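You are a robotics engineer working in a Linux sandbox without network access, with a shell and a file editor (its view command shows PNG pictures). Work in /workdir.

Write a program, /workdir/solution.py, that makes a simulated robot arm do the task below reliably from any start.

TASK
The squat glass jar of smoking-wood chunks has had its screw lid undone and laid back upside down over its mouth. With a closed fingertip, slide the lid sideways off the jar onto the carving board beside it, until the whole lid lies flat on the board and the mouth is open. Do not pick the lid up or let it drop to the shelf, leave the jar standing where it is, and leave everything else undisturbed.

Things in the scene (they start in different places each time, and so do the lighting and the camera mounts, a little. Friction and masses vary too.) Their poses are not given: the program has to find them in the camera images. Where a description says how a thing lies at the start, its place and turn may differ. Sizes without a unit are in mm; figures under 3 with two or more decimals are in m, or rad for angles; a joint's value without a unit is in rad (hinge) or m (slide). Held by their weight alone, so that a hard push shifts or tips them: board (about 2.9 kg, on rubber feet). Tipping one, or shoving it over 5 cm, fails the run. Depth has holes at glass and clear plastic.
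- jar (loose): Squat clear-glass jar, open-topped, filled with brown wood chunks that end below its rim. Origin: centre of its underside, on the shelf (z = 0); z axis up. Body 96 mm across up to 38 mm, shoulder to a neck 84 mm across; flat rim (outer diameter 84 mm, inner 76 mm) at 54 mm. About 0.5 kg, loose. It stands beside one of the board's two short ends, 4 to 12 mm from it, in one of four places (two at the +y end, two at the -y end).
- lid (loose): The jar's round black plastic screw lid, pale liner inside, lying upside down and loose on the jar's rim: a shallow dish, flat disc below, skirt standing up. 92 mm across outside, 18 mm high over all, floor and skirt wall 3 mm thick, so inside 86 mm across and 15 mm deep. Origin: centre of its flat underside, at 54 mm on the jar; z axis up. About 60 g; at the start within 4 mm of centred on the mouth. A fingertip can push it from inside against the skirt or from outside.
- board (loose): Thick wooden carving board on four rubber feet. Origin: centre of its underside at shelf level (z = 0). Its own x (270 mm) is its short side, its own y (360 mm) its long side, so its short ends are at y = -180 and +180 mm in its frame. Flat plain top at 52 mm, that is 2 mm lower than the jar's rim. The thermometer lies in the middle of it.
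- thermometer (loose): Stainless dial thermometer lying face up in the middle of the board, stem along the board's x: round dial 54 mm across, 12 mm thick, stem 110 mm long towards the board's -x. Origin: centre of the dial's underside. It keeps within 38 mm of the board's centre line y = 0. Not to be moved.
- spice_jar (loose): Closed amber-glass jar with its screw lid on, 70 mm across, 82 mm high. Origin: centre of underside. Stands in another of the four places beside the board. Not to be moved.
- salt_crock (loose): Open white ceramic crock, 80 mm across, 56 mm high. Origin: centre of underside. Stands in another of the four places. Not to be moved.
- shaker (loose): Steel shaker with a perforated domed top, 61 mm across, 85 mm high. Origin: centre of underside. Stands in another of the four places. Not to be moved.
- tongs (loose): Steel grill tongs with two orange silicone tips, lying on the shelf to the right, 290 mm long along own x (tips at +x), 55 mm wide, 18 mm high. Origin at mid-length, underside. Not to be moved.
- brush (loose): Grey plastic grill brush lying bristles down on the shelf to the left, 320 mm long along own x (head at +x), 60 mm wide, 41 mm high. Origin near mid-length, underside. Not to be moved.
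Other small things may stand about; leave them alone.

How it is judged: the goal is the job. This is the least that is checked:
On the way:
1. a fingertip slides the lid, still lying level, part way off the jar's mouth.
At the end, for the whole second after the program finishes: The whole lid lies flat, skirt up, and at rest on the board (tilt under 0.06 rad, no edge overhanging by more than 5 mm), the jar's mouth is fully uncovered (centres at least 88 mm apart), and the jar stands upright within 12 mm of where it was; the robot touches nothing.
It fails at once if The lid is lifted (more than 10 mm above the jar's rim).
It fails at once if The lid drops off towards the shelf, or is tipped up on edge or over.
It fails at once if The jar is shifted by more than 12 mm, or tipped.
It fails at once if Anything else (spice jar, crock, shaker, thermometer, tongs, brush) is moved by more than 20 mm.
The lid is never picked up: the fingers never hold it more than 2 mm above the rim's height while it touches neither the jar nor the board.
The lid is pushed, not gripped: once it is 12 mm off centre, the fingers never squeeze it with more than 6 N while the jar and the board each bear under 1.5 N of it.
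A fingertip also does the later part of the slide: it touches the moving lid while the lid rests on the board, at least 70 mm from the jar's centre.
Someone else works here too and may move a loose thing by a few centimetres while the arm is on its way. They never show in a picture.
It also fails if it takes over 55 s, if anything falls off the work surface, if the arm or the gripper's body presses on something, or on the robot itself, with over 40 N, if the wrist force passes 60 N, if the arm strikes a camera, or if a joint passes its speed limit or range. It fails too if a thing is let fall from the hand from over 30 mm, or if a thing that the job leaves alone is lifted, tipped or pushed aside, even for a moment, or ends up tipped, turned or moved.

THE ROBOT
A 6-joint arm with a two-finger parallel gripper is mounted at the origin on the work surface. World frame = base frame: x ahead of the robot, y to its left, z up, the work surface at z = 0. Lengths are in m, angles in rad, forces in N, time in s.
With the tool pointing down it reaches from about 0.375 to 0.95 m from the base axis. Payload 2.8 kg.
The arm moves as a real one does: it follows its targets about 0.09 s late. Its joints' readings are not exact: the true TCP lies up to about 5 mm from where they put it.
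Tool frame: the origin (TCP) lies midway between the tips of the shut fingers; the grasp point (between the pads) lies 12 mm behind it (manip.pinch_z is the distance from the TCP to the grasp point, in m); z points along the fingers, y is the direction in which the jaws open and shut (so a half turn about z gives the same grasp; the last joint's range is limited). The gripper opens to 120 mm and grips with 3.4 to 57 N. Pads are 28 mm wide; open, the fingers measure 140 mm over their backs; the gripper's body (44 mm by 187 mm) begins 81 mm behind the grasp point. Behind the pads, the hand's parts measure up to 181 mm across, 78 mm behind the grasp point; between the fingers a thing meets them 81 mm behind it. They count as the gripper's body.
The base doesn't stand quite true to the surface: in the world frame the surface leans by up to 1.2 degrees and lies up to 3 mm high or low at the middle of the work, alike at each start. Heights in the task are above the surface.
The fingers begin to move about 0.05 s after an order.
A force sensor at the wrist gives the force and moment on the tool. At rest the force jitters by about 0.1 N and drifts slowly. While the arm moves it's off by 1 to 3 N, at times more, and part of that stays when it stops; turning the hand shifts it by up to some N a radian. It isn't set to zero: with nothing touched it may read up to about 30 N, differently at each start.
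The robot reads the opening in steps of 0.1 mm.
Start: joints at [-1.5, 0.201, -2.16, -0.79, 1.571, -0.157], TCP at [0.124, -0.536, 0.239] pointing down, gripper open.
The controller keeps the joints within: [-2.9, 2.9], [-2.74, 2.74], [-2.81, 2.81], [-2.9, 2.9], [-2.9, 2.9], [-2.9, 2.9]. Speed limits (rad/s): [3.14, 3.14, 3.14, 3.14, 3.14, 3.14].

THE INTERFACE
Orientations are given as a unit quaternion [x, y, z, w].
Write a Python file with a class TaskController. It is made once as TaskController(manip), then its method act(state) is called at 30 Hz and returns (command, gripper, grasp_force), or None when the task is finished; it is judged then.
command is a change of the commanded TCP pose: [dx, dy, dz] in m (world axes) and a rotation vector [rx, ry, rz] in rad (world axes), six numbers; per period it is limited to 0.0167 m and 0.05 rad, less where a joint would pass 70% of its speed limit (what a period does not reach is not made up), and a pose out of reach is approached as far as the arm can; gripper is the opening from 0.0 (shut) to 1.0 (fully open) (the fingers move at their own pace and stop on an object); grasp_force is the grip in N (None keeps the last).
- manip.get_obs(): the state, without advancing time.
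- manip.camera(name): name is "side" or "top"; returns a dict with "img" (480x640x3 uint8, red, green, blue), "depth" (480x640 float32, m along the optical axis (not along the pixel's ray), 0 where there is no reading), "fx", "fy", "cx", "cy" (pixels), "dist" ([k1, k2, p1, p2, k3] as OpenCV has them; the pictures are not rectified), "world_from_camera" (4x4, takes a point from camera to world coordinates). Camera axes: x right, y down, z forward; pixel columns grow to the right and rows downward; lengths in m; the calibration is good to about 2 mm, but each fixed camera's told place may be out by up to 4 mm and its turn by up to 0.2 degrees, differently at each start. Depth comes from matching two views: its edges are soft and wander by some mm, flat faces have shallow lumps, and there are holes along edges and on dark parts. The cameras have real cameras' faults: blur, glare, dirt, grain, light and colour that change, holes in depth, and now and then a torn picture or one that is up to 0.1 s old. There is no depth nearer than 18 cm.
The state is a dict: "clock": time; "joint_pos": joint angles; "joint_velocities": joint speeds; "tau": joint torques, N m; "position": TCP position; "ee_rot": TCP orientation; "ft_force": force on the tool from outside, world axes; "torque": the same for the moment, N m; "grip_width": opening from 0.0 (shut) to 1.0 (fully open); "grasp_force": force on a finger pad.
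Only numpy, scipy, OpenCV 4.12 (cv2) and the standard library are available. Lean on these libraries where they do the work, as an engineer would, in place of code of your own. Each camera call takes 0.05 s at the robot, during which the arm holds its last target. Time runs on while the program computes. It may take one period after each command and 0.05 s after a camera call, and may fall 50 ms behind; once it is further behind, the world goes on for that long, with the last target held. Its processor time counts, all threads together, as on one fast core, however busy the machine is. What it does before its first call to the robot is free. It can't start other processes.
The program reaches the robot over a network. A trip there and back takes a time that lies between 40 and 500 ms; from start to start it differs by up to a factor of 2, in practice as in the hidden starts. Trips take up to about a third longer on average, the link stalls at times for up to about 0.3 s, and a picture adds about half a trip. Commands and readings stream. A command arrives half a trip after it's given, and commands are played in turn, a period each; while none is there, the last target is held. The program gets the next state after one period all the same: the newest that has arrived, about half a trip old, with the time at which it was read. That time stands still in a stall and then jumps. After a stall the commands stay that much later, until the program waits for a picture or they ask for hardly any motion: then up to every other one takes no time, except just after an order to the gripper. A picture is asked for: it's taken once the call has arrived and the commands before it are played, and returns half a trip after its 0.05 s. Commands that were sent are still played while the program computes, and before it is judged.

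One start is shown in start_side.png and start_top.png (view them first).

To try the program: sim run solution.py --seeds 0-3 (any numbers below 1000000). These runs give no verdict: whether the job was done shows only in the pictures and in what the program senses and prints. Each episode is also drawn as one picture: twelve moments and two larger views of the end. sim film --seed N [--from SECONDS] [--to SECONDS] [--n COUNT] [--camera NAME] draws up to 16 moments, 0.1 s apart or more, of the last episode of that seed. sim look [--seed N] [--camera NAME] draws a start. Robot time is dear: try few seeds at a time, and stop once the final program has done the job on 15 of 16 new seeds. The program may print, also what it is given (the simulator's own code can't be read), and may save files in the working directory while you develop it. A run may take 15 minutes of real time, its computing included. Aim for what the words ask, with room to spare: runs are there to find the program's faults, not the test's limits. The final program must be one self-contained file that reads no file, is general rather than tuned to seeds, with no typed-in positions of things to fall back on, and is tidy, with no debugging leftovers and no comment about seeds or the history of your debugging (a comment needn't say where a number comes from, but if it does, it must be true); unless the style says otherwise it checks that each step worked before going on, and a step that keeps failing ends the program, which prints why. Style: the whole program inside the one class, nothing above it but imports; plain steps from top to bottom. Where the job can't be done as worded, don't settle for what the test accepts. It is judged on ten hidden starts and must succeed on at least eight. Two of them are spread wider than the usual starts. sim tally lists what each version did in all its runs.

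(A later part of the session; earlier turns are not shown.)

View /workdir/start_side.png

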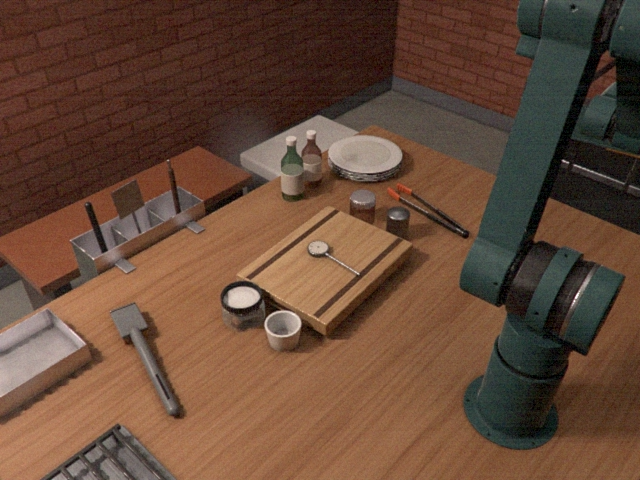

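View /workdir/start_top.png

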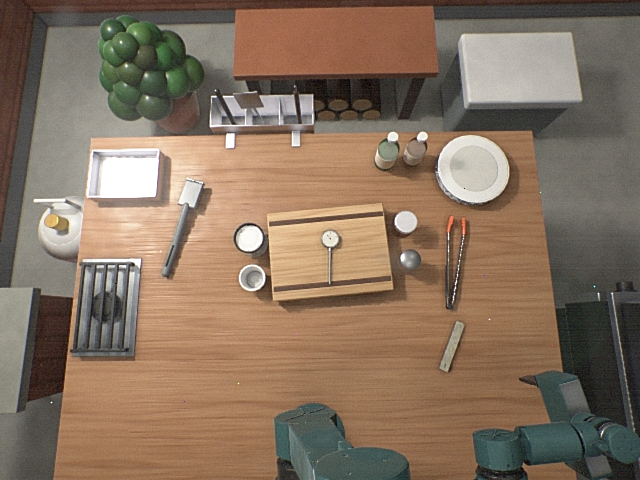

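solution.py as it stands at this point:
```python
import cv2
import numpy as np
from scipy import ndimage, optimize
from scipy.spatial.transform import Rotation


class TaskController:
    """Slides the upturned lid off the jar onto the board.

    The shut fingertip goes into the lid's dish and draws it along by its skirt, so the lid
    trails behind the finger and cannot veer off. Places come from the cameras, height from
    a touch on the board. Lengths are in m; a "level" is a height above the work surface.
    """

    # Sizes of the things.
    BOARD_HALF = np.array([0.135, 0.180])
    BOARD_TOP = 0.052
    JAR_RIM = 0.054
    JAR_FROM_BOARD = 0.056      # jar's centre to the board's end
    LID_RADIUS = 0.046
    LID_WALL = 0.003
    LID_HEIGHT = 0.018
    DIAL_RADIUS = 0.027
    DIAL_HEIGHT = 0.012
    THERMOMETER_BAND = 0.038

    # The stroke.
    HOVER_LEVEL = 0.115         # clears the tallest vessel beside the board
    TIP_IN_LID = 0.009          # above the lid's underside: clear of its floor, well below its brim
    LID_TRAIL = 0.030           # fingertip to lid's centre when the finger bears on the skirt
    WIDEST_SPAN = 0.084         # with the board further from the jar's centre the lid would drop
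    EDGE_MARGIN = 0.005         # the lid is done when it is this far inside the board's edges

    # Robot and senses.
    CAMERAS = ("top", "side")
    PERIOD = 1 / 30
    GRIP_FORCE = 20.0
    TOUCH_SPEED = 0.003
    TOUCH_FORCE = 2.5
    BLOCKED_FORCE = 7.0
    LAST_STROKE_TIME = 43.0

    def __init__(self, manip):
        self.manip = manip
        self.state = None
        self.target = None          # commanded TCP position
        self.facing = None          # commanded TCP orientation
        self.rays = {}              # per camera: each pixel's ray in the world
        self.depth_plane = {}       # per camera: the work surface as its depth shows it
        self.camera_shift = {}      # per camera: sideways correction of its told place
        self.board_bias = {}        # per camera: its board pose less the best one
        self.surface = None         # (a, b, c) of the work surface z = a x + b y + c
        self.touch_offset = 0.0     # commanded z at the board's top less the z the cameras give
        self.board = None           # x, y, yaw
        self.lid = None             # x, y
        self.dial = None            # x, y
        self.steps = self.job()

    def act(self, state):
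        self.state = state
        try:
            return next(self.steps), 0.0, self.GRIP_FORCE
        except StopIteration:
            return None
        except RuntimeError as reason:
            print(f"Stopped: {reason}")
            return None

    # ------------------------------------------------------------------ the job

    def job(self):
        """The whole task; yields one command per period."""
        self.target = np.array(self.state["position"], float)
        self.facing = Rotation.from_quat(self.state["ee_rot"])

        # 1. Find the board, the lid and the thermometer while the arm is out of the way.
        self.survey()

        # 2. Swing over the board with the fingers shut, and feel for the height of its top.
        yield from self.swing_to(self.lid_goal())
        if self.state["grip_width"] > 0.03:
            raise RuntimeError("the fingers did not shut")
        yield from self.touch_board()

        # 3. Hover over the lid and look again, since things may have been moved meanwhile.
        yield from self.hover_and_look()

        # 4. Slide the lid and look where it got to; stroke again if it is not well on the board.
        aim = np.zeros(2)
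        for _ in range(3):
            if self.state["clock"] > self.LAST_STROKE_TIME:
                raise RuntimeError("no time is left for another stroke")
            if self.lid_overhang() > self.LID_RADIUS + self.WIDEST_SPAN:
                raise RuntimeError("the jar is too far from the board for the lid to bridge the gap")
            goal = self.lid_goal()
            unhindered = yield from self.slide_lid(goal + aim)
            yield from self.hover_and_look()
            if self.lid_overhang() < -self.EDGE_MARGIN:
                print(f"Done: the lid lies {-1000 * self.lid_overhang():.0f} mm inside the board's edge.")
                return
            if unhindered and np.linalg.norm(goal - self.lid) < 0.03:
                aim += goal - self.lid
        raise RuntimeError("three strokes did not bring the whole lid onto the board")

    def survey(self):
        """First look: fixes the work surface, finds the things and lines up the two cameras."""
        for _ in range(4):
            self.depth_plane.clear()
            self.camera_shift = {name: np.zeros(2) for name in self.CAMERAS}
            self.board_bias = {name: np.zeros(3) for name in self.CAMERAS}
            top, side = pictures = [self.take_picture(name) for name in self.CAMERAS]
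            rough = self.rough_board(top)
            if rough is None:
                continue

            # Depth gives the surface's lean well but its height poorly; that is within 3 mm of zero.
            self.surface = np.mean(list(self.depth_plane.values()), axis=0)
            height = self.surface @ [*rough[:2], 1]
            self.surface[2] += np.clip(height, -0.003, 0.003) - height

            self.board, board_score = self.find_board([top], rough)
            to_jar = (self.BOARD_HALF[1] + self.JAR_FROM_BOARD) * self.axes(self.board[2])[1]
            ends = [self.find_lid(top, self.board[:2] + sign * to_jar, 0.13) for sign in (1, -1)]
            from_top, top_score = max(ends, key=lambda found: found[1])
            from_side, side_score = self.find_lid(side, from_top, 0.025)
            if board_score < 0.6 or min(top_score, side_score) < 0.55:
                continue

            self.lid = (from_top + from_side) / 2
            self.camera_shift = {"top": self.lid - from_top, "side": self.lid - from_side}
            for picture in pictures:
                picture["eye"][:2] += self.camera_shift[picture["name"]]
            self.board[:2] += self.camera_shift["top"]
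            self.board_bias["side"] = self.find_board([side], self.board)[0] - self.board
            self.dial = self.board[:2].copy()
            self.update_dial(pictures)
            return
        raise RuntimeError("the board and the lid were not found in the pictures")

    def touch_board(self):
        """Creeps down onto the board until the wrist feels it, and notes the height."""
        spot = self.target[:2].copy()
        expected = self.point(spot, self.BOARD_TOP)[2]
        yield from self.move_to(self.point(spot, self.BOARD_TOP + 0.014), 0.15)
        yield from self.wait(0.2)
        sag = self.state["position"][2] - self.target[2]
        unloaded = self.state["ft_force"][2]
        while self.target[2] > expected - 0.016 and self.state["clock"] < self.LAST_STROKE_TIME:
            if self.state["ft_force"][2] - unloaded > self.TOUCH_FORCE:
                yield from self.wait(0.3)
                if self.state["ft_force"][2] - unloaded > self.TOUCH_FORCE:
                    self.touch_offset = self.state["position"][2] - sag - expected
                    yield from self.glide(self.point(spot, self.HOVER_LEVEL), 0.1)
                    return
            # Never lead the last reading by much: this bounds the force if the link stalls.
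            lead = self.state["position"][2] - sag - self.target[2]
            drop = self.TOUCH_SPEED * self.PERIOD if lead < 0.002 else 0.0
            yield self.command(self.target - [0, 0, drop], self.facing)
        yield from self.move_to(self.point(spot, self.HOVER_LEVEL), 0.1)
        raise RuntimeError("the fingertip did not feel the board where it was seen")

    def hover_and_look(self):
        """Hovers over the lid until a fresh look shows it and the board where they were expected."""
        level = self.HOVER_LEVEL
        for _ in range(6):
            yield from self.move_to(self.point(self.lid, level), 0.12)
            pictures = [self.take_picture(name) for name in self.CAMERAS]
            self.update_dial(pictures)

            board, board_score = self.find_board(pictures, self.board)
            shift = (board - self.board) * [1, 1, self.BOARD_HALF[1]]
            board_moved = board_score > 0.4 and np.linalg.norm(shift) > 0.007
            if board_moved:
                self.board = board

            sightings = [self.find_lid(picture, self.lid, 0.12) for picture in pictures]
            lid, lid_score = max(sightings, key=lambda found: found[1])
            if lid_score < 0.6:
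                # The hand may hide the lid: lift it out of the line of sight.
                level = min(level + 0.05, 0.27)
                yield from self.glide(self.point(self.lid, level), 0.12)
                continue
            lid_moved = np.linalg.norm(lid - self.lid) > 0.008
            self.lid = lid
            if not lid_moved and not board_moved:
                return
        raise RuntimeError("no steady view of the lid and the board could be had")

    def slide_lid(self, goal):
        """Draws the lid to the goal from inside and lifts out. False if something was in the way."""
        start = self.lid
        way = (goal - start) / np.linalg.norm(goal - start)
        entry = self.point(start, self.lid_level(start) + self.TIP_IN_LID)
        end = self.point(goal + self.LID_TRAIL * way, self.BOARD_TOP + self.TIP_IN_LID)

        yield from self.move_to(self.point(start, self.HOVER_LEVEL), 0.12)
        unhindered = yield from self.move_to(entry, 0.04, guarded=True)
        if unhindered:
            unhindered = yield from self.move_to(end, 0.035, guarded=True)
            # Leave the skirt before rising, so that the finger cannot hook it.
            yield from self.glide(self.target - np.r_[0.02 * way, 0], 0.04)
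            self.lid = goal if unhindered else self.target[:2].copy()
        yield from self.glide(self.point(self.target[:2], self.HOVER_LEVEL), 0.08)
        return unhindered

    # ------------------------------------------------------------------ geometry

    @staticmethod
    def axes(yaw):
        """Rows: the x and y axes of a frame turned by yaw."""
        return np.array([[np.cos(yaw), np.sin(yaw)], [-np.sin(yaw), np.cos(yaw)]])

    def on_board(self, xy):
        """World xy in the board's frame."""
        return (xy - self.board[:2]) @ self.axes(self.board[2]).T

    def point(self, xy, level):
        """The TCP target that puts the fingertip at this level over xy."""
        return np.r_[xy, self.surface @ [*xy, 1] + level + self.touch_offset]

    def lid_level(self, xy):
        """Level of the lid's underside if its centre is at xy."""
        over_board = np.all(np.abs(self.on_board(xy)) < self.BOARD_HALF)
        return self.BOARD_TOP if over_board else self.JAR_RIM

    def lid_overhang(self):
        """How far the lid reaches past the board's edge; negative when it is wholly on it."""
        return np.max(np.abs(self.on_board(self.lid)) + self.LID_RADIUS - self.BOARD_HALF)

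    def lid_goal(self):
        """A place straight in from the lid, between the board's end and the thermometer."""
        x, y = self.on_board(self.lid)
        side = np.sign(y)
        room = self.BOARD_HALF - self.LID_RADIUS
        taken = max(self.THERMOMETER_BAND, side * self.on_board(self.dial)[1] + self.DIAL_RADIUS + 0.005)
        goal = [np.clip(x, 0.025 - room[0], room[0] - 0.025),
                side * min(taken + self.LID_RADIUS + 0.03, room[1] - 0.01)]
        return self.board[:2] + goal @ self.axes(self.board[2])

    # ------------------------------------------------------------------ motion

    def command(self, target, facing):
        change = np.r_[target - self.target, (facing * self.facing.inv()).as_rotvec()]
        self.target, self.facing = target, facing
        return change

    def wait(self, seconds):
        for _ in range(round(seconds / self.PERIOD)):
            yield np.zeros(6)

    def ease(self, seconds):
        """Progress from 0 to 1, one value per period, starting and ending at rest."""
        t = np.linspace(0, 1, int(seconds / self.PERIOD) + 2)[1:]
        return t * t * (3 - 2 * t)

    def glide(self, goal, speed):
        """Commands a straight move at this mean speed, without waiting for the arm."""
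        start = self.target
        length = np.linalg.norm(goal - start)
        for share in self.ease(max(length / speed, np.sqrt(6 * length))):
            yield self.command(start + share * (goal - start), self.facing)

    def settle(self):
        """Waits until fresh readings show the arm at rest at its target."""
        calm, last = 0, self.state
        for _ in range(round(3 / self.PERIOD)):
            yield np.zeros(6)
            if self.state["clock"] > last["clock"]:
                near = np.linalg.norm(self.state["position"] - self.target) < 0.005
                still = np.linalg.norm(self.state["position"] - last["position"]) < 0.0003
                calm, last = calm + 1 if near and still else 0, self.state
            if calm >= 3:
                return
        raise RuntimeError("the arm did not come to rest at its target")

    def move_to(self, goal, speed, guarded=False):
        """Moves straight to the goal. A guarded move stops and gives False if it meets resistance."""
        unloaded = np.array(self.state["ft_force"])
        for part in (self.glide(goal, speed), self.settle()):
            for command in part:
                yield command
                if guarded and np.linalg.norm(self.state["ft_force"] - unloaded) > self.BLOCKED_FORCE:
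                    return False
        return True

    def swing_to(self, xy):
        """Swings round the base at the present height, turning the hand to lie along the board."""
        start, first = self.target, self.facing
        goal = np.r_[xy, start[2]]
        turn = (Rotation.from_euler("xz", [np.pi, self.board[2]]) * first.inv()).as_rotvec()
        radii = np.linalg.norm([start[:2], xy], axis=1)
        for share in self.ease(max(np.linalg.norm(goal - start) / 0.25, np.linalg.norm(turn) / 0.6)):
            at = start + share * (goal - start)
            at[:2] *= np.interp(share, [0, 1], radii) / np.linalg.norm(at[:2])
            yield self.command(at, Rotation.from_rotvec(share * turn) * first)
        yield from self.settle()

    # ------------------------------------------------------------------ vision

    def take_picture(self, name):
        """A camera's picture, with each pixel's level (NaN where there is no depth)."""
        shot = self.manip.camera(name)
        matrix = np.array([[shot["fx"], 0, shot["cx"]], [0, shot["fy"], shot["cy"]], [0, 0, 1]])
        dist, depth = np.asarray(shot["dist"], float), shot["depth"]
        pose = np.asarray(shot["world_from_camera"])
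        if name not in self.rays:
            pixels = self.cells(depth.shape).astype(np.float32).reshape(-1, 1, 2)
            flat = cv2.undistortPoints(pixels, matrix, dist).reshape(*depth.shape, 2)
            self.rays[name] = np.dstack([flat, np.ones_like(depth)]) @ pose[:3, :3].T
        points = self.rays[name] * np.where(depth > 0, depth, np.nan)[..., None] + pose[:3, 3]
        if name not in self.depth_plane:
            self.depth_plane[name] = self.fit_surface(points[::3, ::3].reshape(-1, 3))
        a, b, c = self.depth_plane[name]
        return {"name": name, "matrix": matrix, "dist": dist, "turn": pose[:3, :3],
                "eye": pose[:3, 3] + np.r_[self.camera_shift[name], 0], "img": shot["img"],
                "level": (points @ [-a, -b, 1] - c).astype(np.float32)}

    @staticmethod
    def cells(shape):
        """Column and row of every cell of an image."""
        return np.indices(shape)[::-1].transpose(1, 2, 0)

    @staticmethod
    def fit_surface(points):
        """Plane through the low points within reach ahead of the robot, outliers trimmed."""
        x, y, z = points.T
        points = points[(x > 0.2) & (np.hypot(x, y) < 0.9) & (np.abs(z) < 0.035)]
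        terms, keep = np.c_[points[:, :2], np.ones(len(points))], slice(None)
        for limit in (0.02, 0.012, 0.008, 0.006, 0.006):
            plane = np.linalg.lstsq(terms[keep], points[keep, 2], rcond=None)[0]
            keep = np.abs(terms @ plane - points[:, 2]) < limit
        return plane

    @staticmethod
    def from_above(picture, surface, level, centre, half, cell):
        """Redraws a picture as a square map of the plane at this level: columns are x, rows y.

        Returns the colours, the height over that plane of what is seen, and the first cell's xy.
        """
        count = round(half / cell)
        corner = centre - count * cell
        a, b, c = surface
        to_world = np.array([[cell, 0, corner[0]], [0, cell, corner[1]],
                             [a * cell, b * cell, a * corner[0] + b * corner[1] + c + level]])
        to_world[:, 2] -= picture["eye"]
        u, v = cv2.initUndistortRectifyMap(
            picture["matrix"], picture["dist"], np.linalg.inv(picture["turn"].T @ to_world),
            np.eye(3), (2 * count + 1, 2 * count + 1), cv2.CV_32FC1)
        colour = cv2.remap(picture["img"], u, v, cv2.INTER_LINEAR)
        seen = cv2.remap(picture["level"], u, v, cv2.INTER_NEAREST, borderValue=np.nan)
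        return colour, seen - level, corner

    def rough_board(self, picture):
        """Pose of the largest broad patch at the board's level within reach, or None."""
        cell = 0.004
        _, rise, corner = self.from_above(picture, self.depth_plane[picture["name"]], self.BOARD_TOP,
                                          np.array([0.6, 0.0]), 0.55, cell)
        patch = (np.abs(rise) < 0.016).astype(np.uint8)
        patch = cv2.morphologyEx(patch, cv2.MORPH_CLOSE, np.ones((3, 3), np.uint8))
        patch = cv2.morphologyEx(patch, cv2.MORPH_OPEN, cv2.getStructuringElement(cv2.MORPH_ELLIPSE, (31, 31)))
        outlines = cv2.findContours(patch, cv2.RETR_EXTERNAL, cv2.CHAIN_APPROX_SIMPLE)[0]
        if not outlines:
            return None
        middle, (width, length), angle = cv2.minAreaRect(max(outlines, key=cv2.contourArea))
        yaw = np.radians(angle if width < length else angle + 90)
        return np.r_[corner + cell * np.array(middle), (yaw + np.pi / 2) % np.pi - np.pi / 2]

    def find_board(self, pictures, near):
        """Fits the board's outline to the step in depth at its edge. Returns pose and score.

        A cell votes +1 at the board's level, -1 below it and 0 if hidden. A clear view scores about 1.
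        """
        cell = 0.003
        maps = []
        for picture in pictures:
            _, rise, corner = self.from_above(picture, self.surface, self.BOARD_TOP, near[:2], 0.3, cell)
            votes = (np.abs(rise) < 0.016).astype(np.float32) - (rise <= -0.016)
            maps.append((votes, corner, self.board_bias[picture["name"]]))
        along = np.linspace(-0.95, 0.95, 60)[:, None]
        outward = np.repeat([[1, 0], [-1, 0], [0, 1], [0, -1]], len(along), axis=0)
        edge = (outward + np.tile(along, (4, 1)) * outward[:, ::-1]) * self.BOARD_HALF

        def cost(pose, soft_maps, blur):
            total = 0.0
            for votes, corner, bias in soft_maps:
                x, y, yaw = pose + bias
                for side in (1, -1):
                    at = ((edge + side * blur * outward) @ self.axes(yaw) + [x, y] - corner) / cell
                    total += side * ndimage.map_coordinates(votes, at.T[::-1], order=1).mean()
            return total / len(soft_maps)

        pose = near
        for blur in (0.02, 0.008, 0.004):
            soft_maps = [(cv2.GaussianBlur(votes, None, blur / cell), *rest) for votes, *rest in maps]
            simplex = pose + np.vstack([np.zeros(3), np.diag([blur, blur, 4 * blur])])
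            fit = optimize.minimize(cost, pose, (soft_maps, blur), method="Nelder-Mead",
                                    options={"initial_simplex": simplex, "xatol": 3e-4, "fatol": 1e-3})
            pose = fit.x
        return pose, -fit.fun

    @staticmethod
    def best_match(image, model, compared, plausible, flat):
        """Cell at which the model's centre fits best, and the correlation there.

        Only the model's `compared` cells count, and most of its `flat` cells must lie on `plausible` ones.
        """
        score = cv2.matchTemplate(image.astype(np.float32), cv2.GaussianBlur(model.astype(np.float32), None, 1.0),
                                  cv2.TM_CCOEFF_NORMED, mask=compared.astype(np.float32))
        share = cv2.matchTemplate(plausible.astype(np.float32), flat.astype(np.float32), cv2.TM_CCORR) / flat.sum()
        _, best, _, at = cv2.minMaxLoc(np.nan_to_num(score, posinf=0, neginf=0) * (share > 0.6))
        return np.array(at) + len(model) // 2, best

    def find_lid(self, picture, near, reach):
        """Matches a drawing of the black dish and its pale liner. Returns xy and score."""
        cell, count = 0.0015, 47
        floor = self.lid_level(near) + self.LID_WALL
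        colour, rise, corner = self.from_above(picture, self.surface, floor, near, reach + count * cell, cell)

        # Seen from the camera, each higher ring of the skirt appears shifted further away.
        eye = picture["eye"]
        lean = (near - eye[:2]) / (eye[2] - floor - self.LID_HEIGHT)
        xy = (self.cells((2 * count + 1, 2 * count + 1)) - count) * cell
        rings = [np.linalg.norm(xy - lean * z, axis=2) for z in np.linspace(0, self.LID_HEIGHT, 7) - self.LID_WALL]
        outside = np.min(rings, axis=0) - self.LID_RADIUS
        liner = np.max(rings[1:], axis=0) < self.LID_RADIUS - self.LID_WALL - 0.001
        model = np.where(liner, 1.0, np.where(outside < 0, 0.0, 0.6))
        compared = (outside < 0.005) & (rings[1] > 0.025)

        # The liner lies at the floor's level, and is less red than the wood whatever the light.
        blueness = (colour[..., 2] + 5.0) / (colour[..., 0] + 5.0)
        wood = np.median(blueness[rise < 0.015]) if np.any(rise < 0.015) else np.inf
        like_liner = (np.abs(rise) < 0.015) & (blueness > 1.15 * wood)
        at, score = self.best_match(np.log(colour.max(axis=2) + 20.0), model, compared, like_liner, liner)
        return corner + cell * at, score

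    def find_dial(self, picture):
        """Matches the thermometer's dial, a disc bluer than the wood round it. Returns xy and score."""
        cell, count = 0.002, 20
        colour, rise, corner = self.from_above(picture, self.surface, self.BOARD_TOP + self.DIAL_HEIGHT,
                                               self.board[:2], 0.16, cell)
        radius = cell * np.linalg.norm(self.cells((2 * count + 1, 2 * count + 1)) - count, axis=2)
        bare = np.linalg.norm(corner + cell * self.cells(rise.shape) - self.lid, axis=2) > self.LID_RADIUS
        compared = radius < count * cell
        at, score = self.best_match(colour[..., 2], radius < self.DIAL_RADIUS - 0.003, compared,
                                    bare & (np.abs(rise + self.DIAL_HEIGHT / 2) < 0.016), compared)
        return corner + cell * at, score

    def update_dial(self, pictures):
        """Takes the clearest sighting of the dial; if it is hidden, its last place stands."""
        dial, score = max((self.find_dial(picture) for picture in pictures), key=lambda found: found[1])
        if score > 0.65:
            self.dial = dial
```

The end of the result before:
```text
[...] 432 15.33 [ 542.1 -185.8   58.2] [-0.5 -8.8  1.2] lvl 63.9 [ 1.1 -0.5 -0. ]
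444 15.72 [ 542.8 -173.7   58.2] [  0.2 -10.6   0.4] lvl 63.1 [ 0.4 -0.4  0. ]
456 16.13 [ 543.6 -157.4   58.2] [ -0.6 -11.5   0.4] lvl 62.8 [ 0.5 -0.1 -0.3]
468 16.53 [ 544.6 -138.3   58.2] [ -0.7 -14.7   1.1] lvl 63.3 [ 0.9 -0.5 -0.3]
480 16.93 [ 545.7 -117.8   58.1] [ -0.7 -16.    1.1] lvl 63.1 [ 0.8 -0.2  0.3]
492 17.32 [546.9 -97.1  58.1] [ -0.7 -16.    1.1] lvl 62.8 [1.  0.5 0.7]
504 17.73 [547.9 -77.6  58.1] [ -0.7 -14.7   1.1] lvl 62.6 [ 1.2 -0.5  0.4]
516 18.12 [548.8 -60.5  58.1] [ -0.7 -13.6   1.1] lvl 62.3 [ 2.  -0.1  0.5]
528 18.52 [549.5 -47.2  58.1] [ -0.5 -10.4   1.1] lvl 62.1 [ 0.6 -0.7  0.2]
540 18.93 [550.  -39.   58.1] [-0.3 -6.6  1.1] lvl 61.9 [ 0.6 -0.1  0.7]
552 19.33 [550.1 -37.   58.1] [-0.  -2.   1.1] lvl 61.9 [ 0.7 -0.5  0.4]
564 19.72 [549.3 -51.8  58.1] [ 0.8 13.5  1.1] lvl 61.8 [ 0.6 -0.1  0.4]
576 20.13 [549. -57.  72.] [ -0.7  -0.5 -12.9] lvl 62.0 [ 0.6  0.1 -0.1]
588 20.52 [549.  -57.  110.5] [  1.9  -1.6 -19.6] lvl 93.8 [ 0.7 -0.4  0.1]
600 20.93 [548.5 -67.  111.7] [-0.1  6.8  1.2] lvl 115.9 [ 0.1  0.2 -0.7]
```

```bash
cd /workdir; python3 - <<'E'
s=open('solution.py').read()
def rep(a,b):
    global s
    assert s.count(a)==1,a
    s=s.replace(a,b)
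def between(a,b,new):
    global s
    i=s.index(a); j=s.index(b,i); s=s[:i]+new+s[j:]
rep('''        self.target = None          # commanded TCP position
''','''        self.home = None            # TCP position at the start, where the arm hides nothing
        self.target = None          # commanded TCP position
''')
rep('''        self.target = np.array(self.state["position"], float)''','''        self.home = self.target = np.array(self.state["position"], float)''')
rep('''    LAST_STROKE_TIME = 43.0
''','''    GOOD_MATCH = 0.6            # correlation at which a thing counts as seen
    LAST_STROKE_TIME = 43.0
''')
between('    def survey(self):','    def touch_board','''    def survey(self):
        """First look: fixes the work surface, finds the things and lines up the two cameras."""
        for cameras_needed in (2, 2, 1, 1):
            self.depth_plane.clear()
            self.camera_shift = {name: np.zeros(2) for name in self.CAMERAS}
            self.board_bias = {name: np.zeros(3) for name in self.CAMERAS}
            top, side = pictures = [self.take_picture(name) for name in self.CAMERAS]
            rough = self.rough_board(top)
            if rough is None:
                continue

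            # Depth gives the surface's lean well but its height poorly; that is within 3 mm of zero.
            lean = np.mean(list(self.depth_plane.values()), axis=0)[:2]
            self.surface = np.r_[lean, -lean @ rough[:2]]

            self.board, board_score = self.find_board([top], rough)
            to_jar = (self.BOARD_HALF[1] + self.JAR_FROM_BOARD) * self.axes(self.board[2])[1]
            best, _ = max((self.find_lid(picture, self.board[:2] + sign * to_jar, 0.13)
                           for picture in pictures for sign in (1, -1)), key=lambda found: found[1])
            sightings = {picture["name"]: self.find_lid(picture, best, 0.025) for picture in pictures}
            places = {name: xy for name, (xy, score) in sightings.items() if score > self.GOOD_MATCH}
            if board_score < 0.6 or len(places) < cameras_needed:
                continue

            # Shift the cameras so that they agree on the lid; the top one has the better view of the board.
            self.lid = np.mean(list(places.values()), axis=0)
            self.camera_shift.update({name: self.lid - xy for name, xy in places.items()})
            for picture in pictures:
                picture["eye"][:2] += self.camera_shift[picture["name"]]
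            self.board[:2] += self.camera_shift["top"]
            self.board_bias["side"] = self.find_board([side], self.board)[0] - self.board
            self.dial = self.board[:2].copy()
            self.update_dial(pictures)
            return
        raise RuntimeError("the board and the lid were not found in the pictures")

''')
between('    def hover_and_look(self):','    def slide_lid','''    def hover_and_look(self):
        """Hovers over the lid until a fresh look shows it and the board where they were expected."""
        misses = 0
        for _ in range(6):
            # If the arm hides the lid, lift it; if it still does, take it out of the way.
            if misses == 0:
                yield from self.hover_over(self.lid)
            elif misses == 1:
                yield from self.move_to(np.r_[self.target[:2], self.home[2]], 0.12)
            else:
                yield from self.swing_to(self.home[:2])
            pictures = [self.take_picture(name) for name in self.CAMERAS]
            self.update_dial(pictures)

            board, board_score = self.find_board(pictures, self.board)
            shift = (board - self.board) * [1, 1, self.BOARD_HALF[1]]
            board_moved = board_score > 0.4 and np.linalg.norm(shift) > 0.007
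            if board_moved:
                self.board = board

            lid, lid_score = max((self.find_lid(picture, self.lid, 0.12) for picture in pictures),
                                 key=lambda found: found[1])
            if lid_score < self.GOOD_MATCH:
                misses += 1
                continue
            lid_moved = np.linalg.norm(lid - self.lid) > 0.008
            self.lid = lid
            if not lid_moved and not board_moved:
                return
        raise RuntimeError("no steady view of the lid and the board could be had")

''')
rep('''        yield from self.move_to(self.point(start, self.HOVER_LEVEL), 0.12)
''','''        yield from self.hover_over(start)
''')
rep('''    # ------------------------------------------------------------------ vision
''','''    def hover_over(self, xy):
        if np.linalg.norm(xy - self.target[:2]) > 0.25:
            yield from self.move_to(np.r_[self.target[:2], self.home[2]], 0.12)
            yield from self.swing_to(xy)
        yield from self.move_to(self.point(xy, self.HOVER_LEVEL), 0.12)

    # ------------------------------------------------------------------ vision
''')
between('    @staticmethod\n    def best_match','    def find_lid','''    @staticmethod
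    def pale_and_level(colour, rise):
        """Cells of a map that are less red than the wood, whatever the light, and not off its plane."""
        blueness = (colour[..., 2] + 5.0) / (colour[..., 0] + 5.0)
        low = rise < 0.015
        wood = np.median(blueness[low]) if low.any() else np.inf
        return (blueness > 1.15 * wood) & ~(np.abs(rise) > 0.015)

    @staticmethod
    def best_match(image, model, compared, face, pale):
        """Cell at which the model's centre fits best, and the correlation there.

        Only the model's `compared` cells count, and most of its `face` must lie on `pale` cells.
        """
        image, model, compared, face, pale = (a.astype(np.float32) for a in (image, model, compared, face, pale))
        score = cv2.matchTemplate(image, cv2.GaussianBlur(model, None, 1.0), cv2.TM_CCOEFF_NORMED, mask=compared)
        share = cv2.matchTemplate(pale, face, cv2.TM_CCORR) / face.sum()
        _, best, _, at = cv2.minMaxLoc(np.nan_to_num(score, posinf=0, neginf=0) * (share > 0.6))
        return np.array(at) + len(model) // 2, best

''')
between("        # The liner lies at the floor's","        return corner + cell * at, score",'''        brightness = np.log(colour.max(axis=2) + 20.0)
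        at, score = self.best_match(brightness, model, compared, liner, self.pale_and_level(colour, rise))
''')
between("        bare = np.linalg","        return corner + cell * at, score",'''        face = radius < self.DIAL_RADIUS - 0.003
        off_lid = np.linalg.norm(corner + cell * self.cells(rise.shape) - self.lid, axis=2) > self.LID_RADIUS
        at, score = self.best_match(colour[..., 2], face, radius < count * cell, face,
                                    off_lid & self.pale_and_level(colour, rise))
''')
rep("if score > 0.65:","if score > self.GOOD_MATCH:")
open('solution.py','w').write(s)
E
cat > tp3.py <<'E'
import pickle,glob,sys,numpy as np
from solution import TaskController as T
np.set_printoptions(precision=0,suppress=True)
class M:
    def camera(s,n): return s.c[n]
def ratio(p,pic,xy,lvl,r):
    col,rise,c=p.from_above(pic,p.surface,lvl,xy,.17,.002)
    b=(col[...,2]+5.)/(col[...,0]+5.); R=np.linalg.norm(c+.002*p.cells(rise.shape)-xy,axis=2)
    return round(np.percentile(b[R<r],30)/np.median(b[rise<.015]),2)
for f in sorted(glob.glob('data/r_*.pkl')):
    log,pics,b,l,s=pickle.load(open(f,'rb'))
    seq=[{n:c for _,n,c in pics[i:i+2]} for i in range(0,len(pics),2)]
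    m=M(); p=T(m); m.c=seq[0]; p.survey(); print(f)
    for i,c in enumerate(seq):
        m.c=c; P=[p.take_picture(n) for n in p.CAMERAS]
        if i==len(seq)-1: p.lid=l
        print('  lid',[(str(p.on_board(x)*1000),round(s,2)) for x,s in [p.find_lid(k,p.lid,.12) for k in P]],'dial',[(str(p.on_board(x)*1000),round(s,2)) for x,s in [p.find_dial(k) for k in P]], [float(ratio(p,k,xy,h,r)) for xy,h,r in((p.lid,.057,.03),(p.dial,.064,.022)) for k in P] if i==0 else '')
E
python3 tp3.py
```

```text
data/r_29511.pkl
  lid [('[  53. -239.]', 0.87), ('[  53. -239.]', 0.89)] dial [('[40.  5.]', 0.86), ('[42.  3.]', 0.84)] [1.71, 1.68, 1.58, 1.57]
  lid [('[ -52. -372.]', 0.0), ('[  53. -239.]', 0.88)] dial [('[40.  5.]', 0.83), ('[42.  3.]', 0.83)] 
  lid [('[ -49. -245.]', 0.0), ('[  58. -113.]', 0.83)] dial [('[40.  5.]', 0.86), ('[42.  3.]', 0.84)] 
data/r_30141.pkl
  lid [('[  48. -239.]', 0.91), ('[  48. -241.]', 0.83)] dial [('[54.  0.]', 0.86), ('[54. -2.]', 0.81)] [1.42, 1.85, 1.3, 1.45]
  lid [('[ -81. -350.]', 0.0), ('[  48. -241.]', 0.82)] dial [('[54.  0.]', 0.84), ('[54. -2.]', 0.8)] 
  lid [('[ 44. -15.]', 0.16), ('[  53. -117.]', 0.79)] dial [('[54.  0.]', 0.78), ('[54. -2.]', 0.81)] 
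data/r_31498.pkl
  lid [('[  56. -241.]', 0.88), ('[  56. -241.]', 0.9)] dial [('[48. -5.]', 0.89), ('[48. -5.]', 0.9)] [1.64, 1.77, 1.63, 1.71]
  lid [('[ -58. -367.]', 0.0), ('[  54. -241.]', 0.88)] dial [('[48. -5.]', 0.87), ('[48. -5.]', 0.9)] 
  lid [('[ -57. -242.]', 0.0), ('[  55. -114.]', 0.86)] dial [('[46. -6.]', 0.81), ('[48. -5.]', 0.89)] 
data/r_32380.pkl
  lid [('[-61. 236.]', 0.89), ('[-61. 236.]', 0.83)] dial [('[28.  0.]', 0.92), ('[32. -2.]', 0.91)] [1.58, 1.72, 1.62, 1.67]
  lid [('[-87. 228.]', 0.28), ('[-61. 236.]', 0.8)] dial [('[28.  0.]', 0.91), ('[32.  6.]', 0.73)] 
  lid [('[-180.   -6.]', 0.0), ('[-59. 113.]', 0.84)] dial [('[28.  0.]', 0.91), ('[-120. -120.]', -0.0)]
```

```bash
cd /workdir; cat solution.py wrap.txt > dbg.py
cat dbg.py - > fa.py <<'E'
_B2=TaskController
class TaskController(_B2):
    n=0
    def survey(s):
        super().survey(); s.lid=s.lid+[.03,.02]; s.board=s.board+[.025,.015,.05]
    def slide_lid(s,g):
        s.n+=1
        if s.n==1:
            r=yield from super().slide_lid(s.lid+.55*(g-s.lid)); s.lid=g; return r
        return (yield from super().slide_lid(g))
E
cat dbg.py - > fb.py <<'E'
_B2=TaskController
class TaskController(_B2):
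    def find_lid(s,p,*a):
        r=super().find_lid(p,*a)
        return r if np.linalg.norm(s.target[:2]-s.home[:2])<.05 else (r[0],0.)
E
sim run fa.py --seeds 6 | grep -v dial; sim run fb.py --seeds 7 | grep -v dial
```

```text
seed 6: ran (33.51 s, 0.07 s of it while the program computed)
  peaks (forces smoothed over 0.04 s; joint_speed as a share of its limit): {'wrist_N': 14.52, 'joint_speed': 0.25}
  printed:
         board 1 [613.2  81.4 -33.7] 1.08
      t=0.0 lid top [490.6 186.8] -0.0 local [-126.   101.2]
      t=0.0 lid top [ 665.2 -158.9] 0.87 local [  60.1 -238.5]
      t=0.0 lid side [673.6 228.8] 0.33 local [ 55.5 149.3]
      t=0.0 lid side [ 669.7 -160.4] 0.89 local [  64.7 -239.8]
      t=0.0 lid top [ 665.2 -158.9] 0.87 local [  60.1 -238.5]
      t=0.0 lid side [ 669.7 -160.4] 0.88 local [  64.7 -239.8]
         board 1 [607.3  87.8 -37.4] 0.82
         board 2 [615.2  80.6 -38.2] 0.79
      t=14.1 lid top [ 667.4 -160.7] 0.46 local [  61.5 -239.1]
      t=14.1 lid side [ 667.4 -159.2] 0.88 local [  61.4 -237.6]
         board 2 [614.4  80.6 -42.2] 0.79
      t=15.6 lid top [ 547.4 -279.2] 0.0 local [ -53.9 -362.1]
      t=15.6 lid side [ 667.4 -159.2] 0.89 local [  61.4 -237.6]
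      stroke to [  61.4 -169.6] touch -1.2 surface [ 16.8   9.  -11.1]
      unhindered True maxF [0.9 1.2 1.6]
         board 2 [615.3  80.5 -42.1] 0.66
      t=23.2 lid top [676.7 -92.7] 0.8 local [  68.1 -170.8]
      t=23.2 lid side [678.2 -94.2] 0.87 local [  69.6 -172.2]
         board 2 [615.7  79.8 -29.9] 0.71
      t=24.6 lid top [ 558.2 -214.2] 0.0 local [ -45.7 -296.7]
      t=24.6 lid side [678.2 -94.2] 0.88 local [  69.6 -172.2]
      stroke to [  64. -114.] touch -1.2 surface [ 16.8   9.  -11.1]
      unhindered True maxF [1.1 1.6 1.6]
         board 2 [615.2  80.4 -42. ] 0.77
      t=31.6 lid top [652.3  75.2] 0.08 local [37.3 -3.9]
      t=31.6 lid side [679.3 -35.8] 0.88 local [  68.5 -113.8]
    Done: the lid lies 20 mm inside the board's edge.
      file 29457
seed 6 drawn, picture: /workdir/pics/film_11_6.png
1 run
seed 7: ran (39.63 s, 0.18 s of it while the program computed)
  peaks (forces smoothed over 0.04 s; joint_speed as a share of its limit): {'wrist_N': 16.77, 'joint_speed': 0.29}
  printed:
         board 1 [538.7 112.8 -83.7] 1.01
      t=0.0 lid top [427.9 217.4] -0.0 local [-119.1   95. ]
      t=0.0 lid top [ 462.  -113.4] 0.84 local [ -57.6 -231.8]
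      t=0.0 lid side [565.9 233.9] 0.31 local [ 17. 123.]
      t=0.0 lid side [ 466.5 -110.4] 0.87 local [ -53.3 -228.4]
      t=0.0 lid top [ 462.  -113.4] 0.85 local [ -57.6 -231.8]
      t=0.0 lid side [ 466.5 -110.4] 0.89 local [ -53.3 -228.4]
         board 1 [532.4 119.7 -94.3] 0.83
         board 2 [541.9 113.6 -84.5] 0.87
      t=13.2 lid top [ 344.2 -231.9] -0.0 local [-167.1 -361.4]
      t=13.2 lid side [ 464.2 -111.9] 0.87 local [ -57.6 -231.8]
         board 2 [541.6 114.  -79.8] 0.82
      t=15.3 lid top [ 344.2 -231.9] -0.0 local [-167.1 -361.4]
      t=15.3 lid side [ 464.2 -111.9] 0.88 local [ -57.6 -231.8]
         board 2 [541.7 114.4 -81.8] 0.94
      t=18.5 lid top [ 464.2 -111.9] 0.85 local [ -57.6 -231.8]
      t=18.5 lid side [ 464.2 -111.9] 0.89 local [ -57.6 -231.8]
      stroke to [ -57.6 -114. ] touch -1.4 surface [13.5 10.4 -8.4]
      unhindered True maxF [2.  2.1 2.8]
         board 2 [541.2 114.3 -81.9] 0.76
      t=31.6 lid top [567.1 125.5] 0.04 local [25.1 13.4]
      t=31.6 lid side [478.6   4. ] 0.86 local [ -52.9 -115.1]
         board 2 [540.8 114.9 -82.8] 0.88
      t=33.9 lid top [471.1 -20. ] 0.48 local [ -58.4 -139.7]
      t=33.9 lid side [478.6   5.5] 0.87 local [ -53.1 -113.6]
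         board 2 [541.4 115.1 -80.7] 0.95
      t=37.6 lid top [478.6   4. ] 0.88 local [ -52.9 -115.1]
      t=37.6 lid side [478.6   5.5] 0.87 local [ -53.1 -113.6]
    Done: the lid lies 19 mm inside the board's edge.
      file 28429
seed 7 drawn, picture: /workdir/pics/film_12_7.png
1 run
```

View /workdir/pics/film_11_6.png

```bash
cd /workdir; python3 - <<'E'
s=open('solution.py').read()
def rep(a,b):
    global s
    assert s.count(a)==1,a
    s=s.replace(a,b)
rep('''            if board_moved:
                self.board = board
''','''            if board_moved:
                print(f"The board is {1000 * np.linalg.norm(shift):.0f} mm from where it was expected.")
                self.board = board
''')
rep('''            lid_moved = np.linalg.norm(lid - self.lid) > 0.008
            self.lid = lid
            if not lid_moved and not board_moved:
                return
''','''            surprise, self.lid = np.linalg.norm(lid - self.lid), lid
            if surprise > 0.008:
                print(f"The lid is {1000 * surprise:.0f} mm from where it was expected.")
            elif not board_moved:
                return
''')
rep("calm, last = calm + 1 if near and still else 0, self.state","calm = calm + 1 if near and still else 0\n                last = self.state")
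rep('''        aim = np.zeros(2)
''','''        aim = np.zeros(2)           # makes up for what earlier strokes missed by
''')
open('solution.py','w').write(s)
E
sed -n 1,215p solution.py; awk 'length>120' solution.py
```

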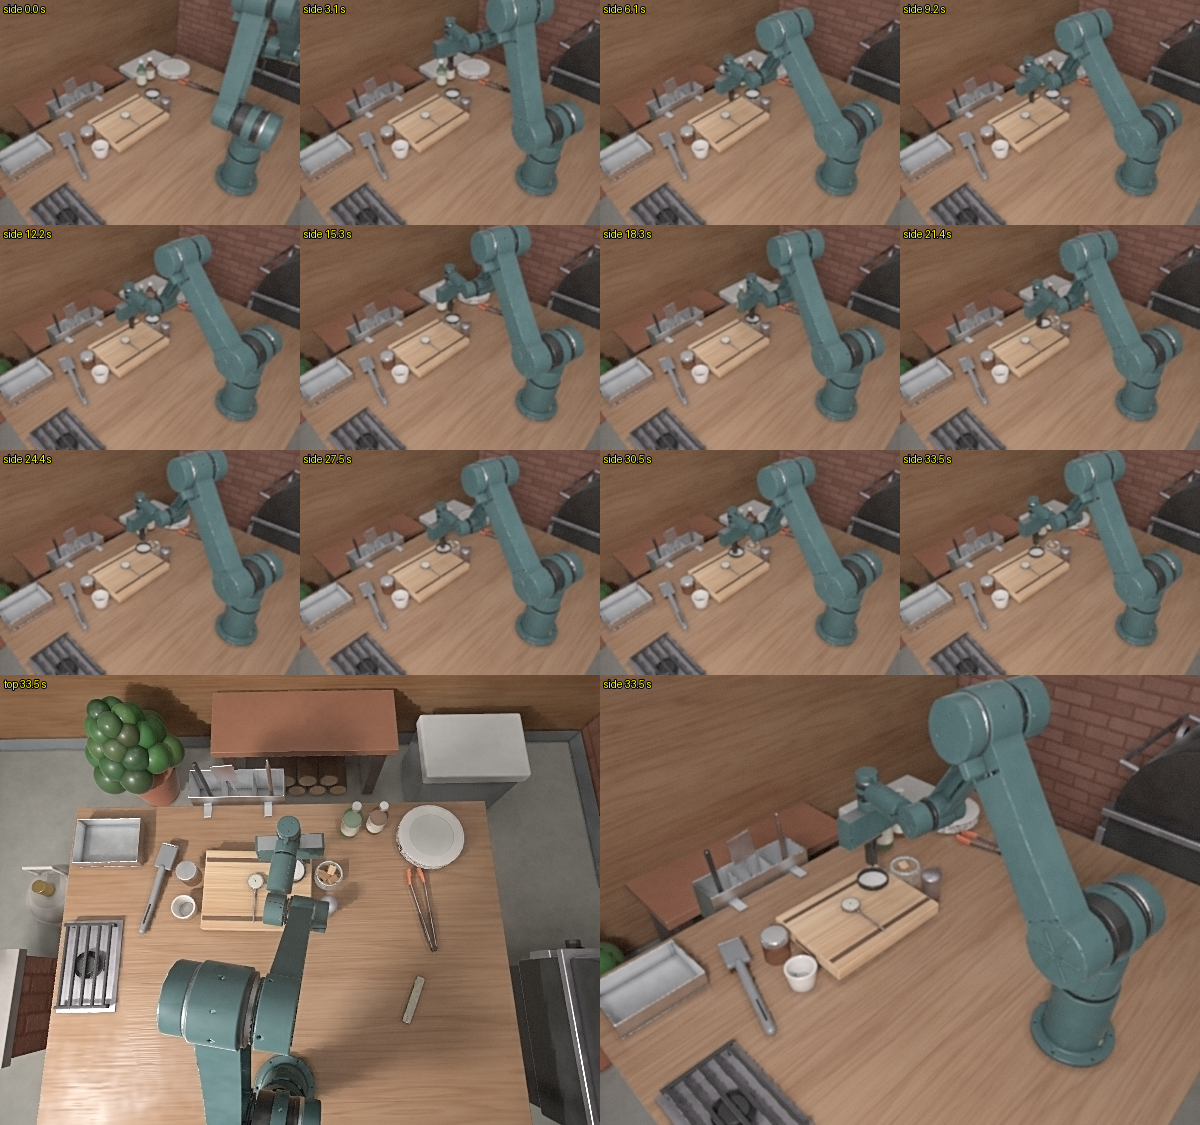

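```text
import cv2
import numpy as np
from scipy import ndimage, optimize
from scipy.spatial.transform import Rotation


class TaskController:
    """Slides the upturned lid off the jar onto the board.

    The shut fingertip goes into the lid's dish and draws it along by its skirt, so the lid
    trails behind the finger and cannot veer off. Places come from the cameras, height from
    a touch on the board. Lengths are in m; a "level" is a height above the work surface.
    """

    # Sizes of the things.
    BOARD_HALF = np.array([0.135, 0.180])
    BOARD_TOP = 0.052
    JAR_RIM = 0.054
    JAR_FROM_BOARD = 0.056      # jar's centre to the board's end
    LID_RADIUS = 0.046
    LID_WALL = 0.003
    LID_HEIGHT = 0.018
    DIAL_RADIUS = 0.027
    DIAL_HEIGHT = 0.012
    THERMOMETER_BAND = 0.038

    # The stroke.
    HOVER_LEVEL = 0.115         # clears the tallest vessel beside the board
    TIP_IN_LID = 0.009          # above the lid's underside: clear of its floor, well below its brim
    LID_TRAIL = 0.030           # fingertip to lid's centre when the finger bears on the skirt
    WIDEST_SPAN = 0.084         # with the board further from the jar's centre the lid would drop
    EDGE_MARGIN = 0.005         # the lid is done when it is this far inside the board's edges

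    # Robot and senses.
    CAMERAS = ("top", "side")
    PERIOD = 1 / 30
    GRIP_FORCE = 20.0
    TOUCH_SPEED = 0.003
    TOUCH_FORCE = 2.5
    BLOCKED_FORCE = 7.0
    GOOD_MATCH = 0.6            # correlation at which a thing counts as seen
    LAST_STROKE_TIME = 43.0

    def __init__(self, manip):
        self.manip = manip
        self.state = None
        self.home = None            # TCP position at the start, where the arm hides nothing
        self.target = None          # commanded TCP position
        self.facing = None          # commanded TCP orientation
        self.rays = {}              # per camera: each pixel's ray in the world
        self.depth_plane = {}       # per camera: the work surface as its depth shows it
        self.camera_shift = {}      # per camera: sideways correction of its told place
        self.board_bias = {}        # per camera: its board pose less the best one
        self.surface = None         # (a, b, c) of the work surface z = a x + b y + c
        self.touch_offset = 0.0     # commanded z at the board's top less the z the cameras give
        self.board = None           # x, y, yaw
        self.lid = None             # x, y
        self.dial = None            # x, y
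        self.steps = self.job()

    def act(self, state):
        self.state = state
        try:
            return next(self.steps), 0.0, self.GRIP_FORCE
        except StopIteration:
            return None
        except RuntimeError as reason:
            print(f"Stopped: {reason}")
            return None

    # ------------------------------------------------------------------ the job

    def job(self):
        """The whole task; yields one command per period."""
        self.home = self.target = np.array(self.state["position"], float)
        self.facing = Rotation.from_quat(self.state["ee_rot"])

        # 1. Find the board, the lid and the thermometer while the arm is out of the way.
        self.survey()

        # 2. Swing over the board with the fingers shut, and feel for the height of its top.
        yield from self.swing_to(self.lid_goal())
        if self.state["grip_width"] > 0.03:
            raise RuntimeError("the fingers did not shut")
        yield from self.touch_board()

        # 3. Hover over the lid and look again, since things may have been moved meanwhile.
        yield from self.hover_and_look()

        # 4. Slide the lid and look where it got to; stroke again if it is not well on the board.
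        aim = np.zeros(2)           # makes up for what earlier strokes missed by
        for _ in range(3):
            if self.state["clock"] > self.LAST_STROKE_TIME:
                raise RuntimeError("no time is left for another stroke")
            if self.lid_overhang() > self.LID_RADIUS + self.WIDEST_SPAN:
                raise RuntimeError("the jar is too far from the board for the lid to bridge the gap")
            goal = self.lid_goal()
            unhindered = yield from self.slide_lid(goal + aim)
            yield from self.hover_and_look()
            if self.lid_overhang() < -self.EDGE_MARGIN:
                print(f"Done: the lid lies {-1000 * self.lid_overhang():.0f} mm inside the board's edge.")
                return
            if unhindered and np.linalg.norm(goal - self.lid) < 0.03:
                aim += goal - self.lid
        raise RuntimeError("three strokes did not bring the whole lid onto the board")

    def survey(self):
        """First look: fixes the work surface, finds the things and lines up the two cameras."""
        for cameras_needed in (2, 2, 1, 1):
            self.depth_plane.clear()
            self.camera_shift = {name: np.zeros(2) for name in self.CAMERAS}
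            self.board_bias = {name: np.zeros(3) for name in self.CAMERAS}
            top, side = pictures = [self.take_picture(name) for name in self.CAMERAS]
            rough = self.rough_board(top)
            if rough is None:
                continue

            # Depth gives the surface's lean well but its height poorly; that is within 3 mm of zero.
            lean = np.mean(list(self.depth_plane.values()), axis=0)[:2]
            self.surface = np.r_[lean, -lean @ rough[:2]]

            self.board, board_score = self.find_board([top], rough)
            to_jar = (self.BOARD_HALF[1] + self.JAR_FROM_BOARD) * self.axes(self.board[2])[1]
            best, _ = max((self.find_lid(picture, self.board[:2] + sign * to_jar, 0.13)
                           for picture in pictures for sign in (1, -1)), key=lambda found: found[1])
            sightings = {picture["name"]: self.find_lid(picture, best, 0.025) for picture in pictures}
            places = {name: xy for name, (xy, score) in sightings.items() if score > self.GOOD_MATCH}
            if board_score < 0.6 or len(places) < cameras_needed:
                continue

            # Shift the cameras so that they agree on the lid; the top one has the better view of the board.
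            self.lid = np.mean(list(places.values()), axis=0)
            self.camera_shift.update({name: self.lid - xy for name, xy in places.items()})
            for picture in pictures:
                picture["eye"][:2] += self.camera_shift[picture["name"]]
            self.board[:2] += self.camera_shift["top"]
            self.board_bias["side"] = self.find_board([side], self.board)[0] - self.board
            self.dial = self.board[:2].copy()
            self.update_dial(pictures)
            return
        raise RuntimeError("the board and the lid were not found in the pictures")

    def touch_board(self):
        """Creeps down onto the board until the wrist feels it, and notes the height."""
        spot = self.target[:2].copy()
        expected = self.point(spot, self.BOARD_TOP)[2]
        yield from self.move_to(self.point(spot, self.BOARD_TOP + 0.014), 0.15)
        yield from self.wait(0.2)
        sag = self.state["position"][2] - self.target[2]
        unloaded = self.state["ft_force"][2]
        while self.target[2] > expected - 0.016 and self.state["clock"] < self.LAST_STROKE_TIME:
            if self.state["ft_force"][2] - unloaded > self.TOUCH_FORCE:
                yield from self.wait(0.3)
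                if self.state["ft_force"][2] - unloaded > self.TOUCH_FORCE:
                    self.touch_offset = self.state["position"][2] - sag - expected
                    yield from self.glide(self.point(spot, self.HOVER_LEVEL), 0.1)
                    return
            # Never lead the last reading by much: this bounds the force if the link stalls.
            lead = self.state["position"][2] - sag - self.target[2]
            drop = self.TOUCH_SPEED * self.PERIOD if lead < 0.002 else 0.0
            yield self.command(self.target - [0, 0, drop], self.facing)
        yield from self.move_to(self.point(spot, self.HOVER_LEVEL), 0.1)
        raise RuntimeError("the fingertip did not feel the board where it was seen")

    def hover_and_look(self):
        """Hovers over the lid until a fresh look shows it and the board where they were expected."""
        misses = 0
        for _ in range(6):
            # If the arm hides the lid, lift it; if it still does, take it out of the way.
            if misses == 0:
                yield from self.hover_over(self.lid)
            elif misses == 1:
                yield from self.move_to(np.r_[self.target[:2], self.home[2]], 0.12)
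            else:
                yield from self.swing_to(self.home[:2])
            pictures = [self.take_picture(name) for name in self.CAMERAS]
            self.update_dial(pictures)

            board, board_score = self.find_board(pictures, self.board)
            shift = (board - self.board) * [1, 1, self.BOARD_HALF[1]]
            board_moved = board_score > 0.4 and np.linalg.norm(shift) > 0.007
            if board_moved:
                print(f"The board is {1000 * np.linalg.norm(shift):.0f} mm from where it was expected.")
                self.board = board

            lid, lid_score = max((self.find_lid(picture, self.lid, 0.12) for picture in pictures),
                                 key=lambda found: found[1])
            if lid_score < self.GOOD_MATCH:
                misses += 1
                continue
            surprise, self.lid = np.linalg.norm(lid - self.lid), lid
            if surprise > 0.008:
                print(f"The lid is {1000 * surprise:.0f} mm from where it was expected.")
            elif not board_moved:
                return
        raise RuntimeError("no steady view of the lid and the board could be had")

    def slide_lid(self, goal):
        """Draws the lid to the goal from inside and lifts out. False if something was in the way."""
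        start = self.lid
        way = (goal - start) / np.linalg.norm(goal - start)
        entry = self.point(start, self.lid_level(start) + self.TIP_IN_LID)
        end = self.point(goal + self.LID_TRAIL * way, self.BOARD_TOP + self.TIP_IN_LID)

        yield from self.hover_over(start)
        unhindered = yield from self.move_to(entry, 0.04, guarded=True)
        if unhindered:
            unhindered = yield from self.move_to(end, 0.035, guarded=True)
            # Leave the skirt before rising, so that the finger cannot hook it.
            yield from self.glide(self.target - np.r_[0.02 * way, 0], 0.04)
            self.lid = goal if unhindered else self.target[:2].copy()
        yield from self.glide(self.point(self.target[:2], self.HOVER_LEVEL), 0.08)
        return unhindered

    # ------------------------------------------------------------------ geometry
```

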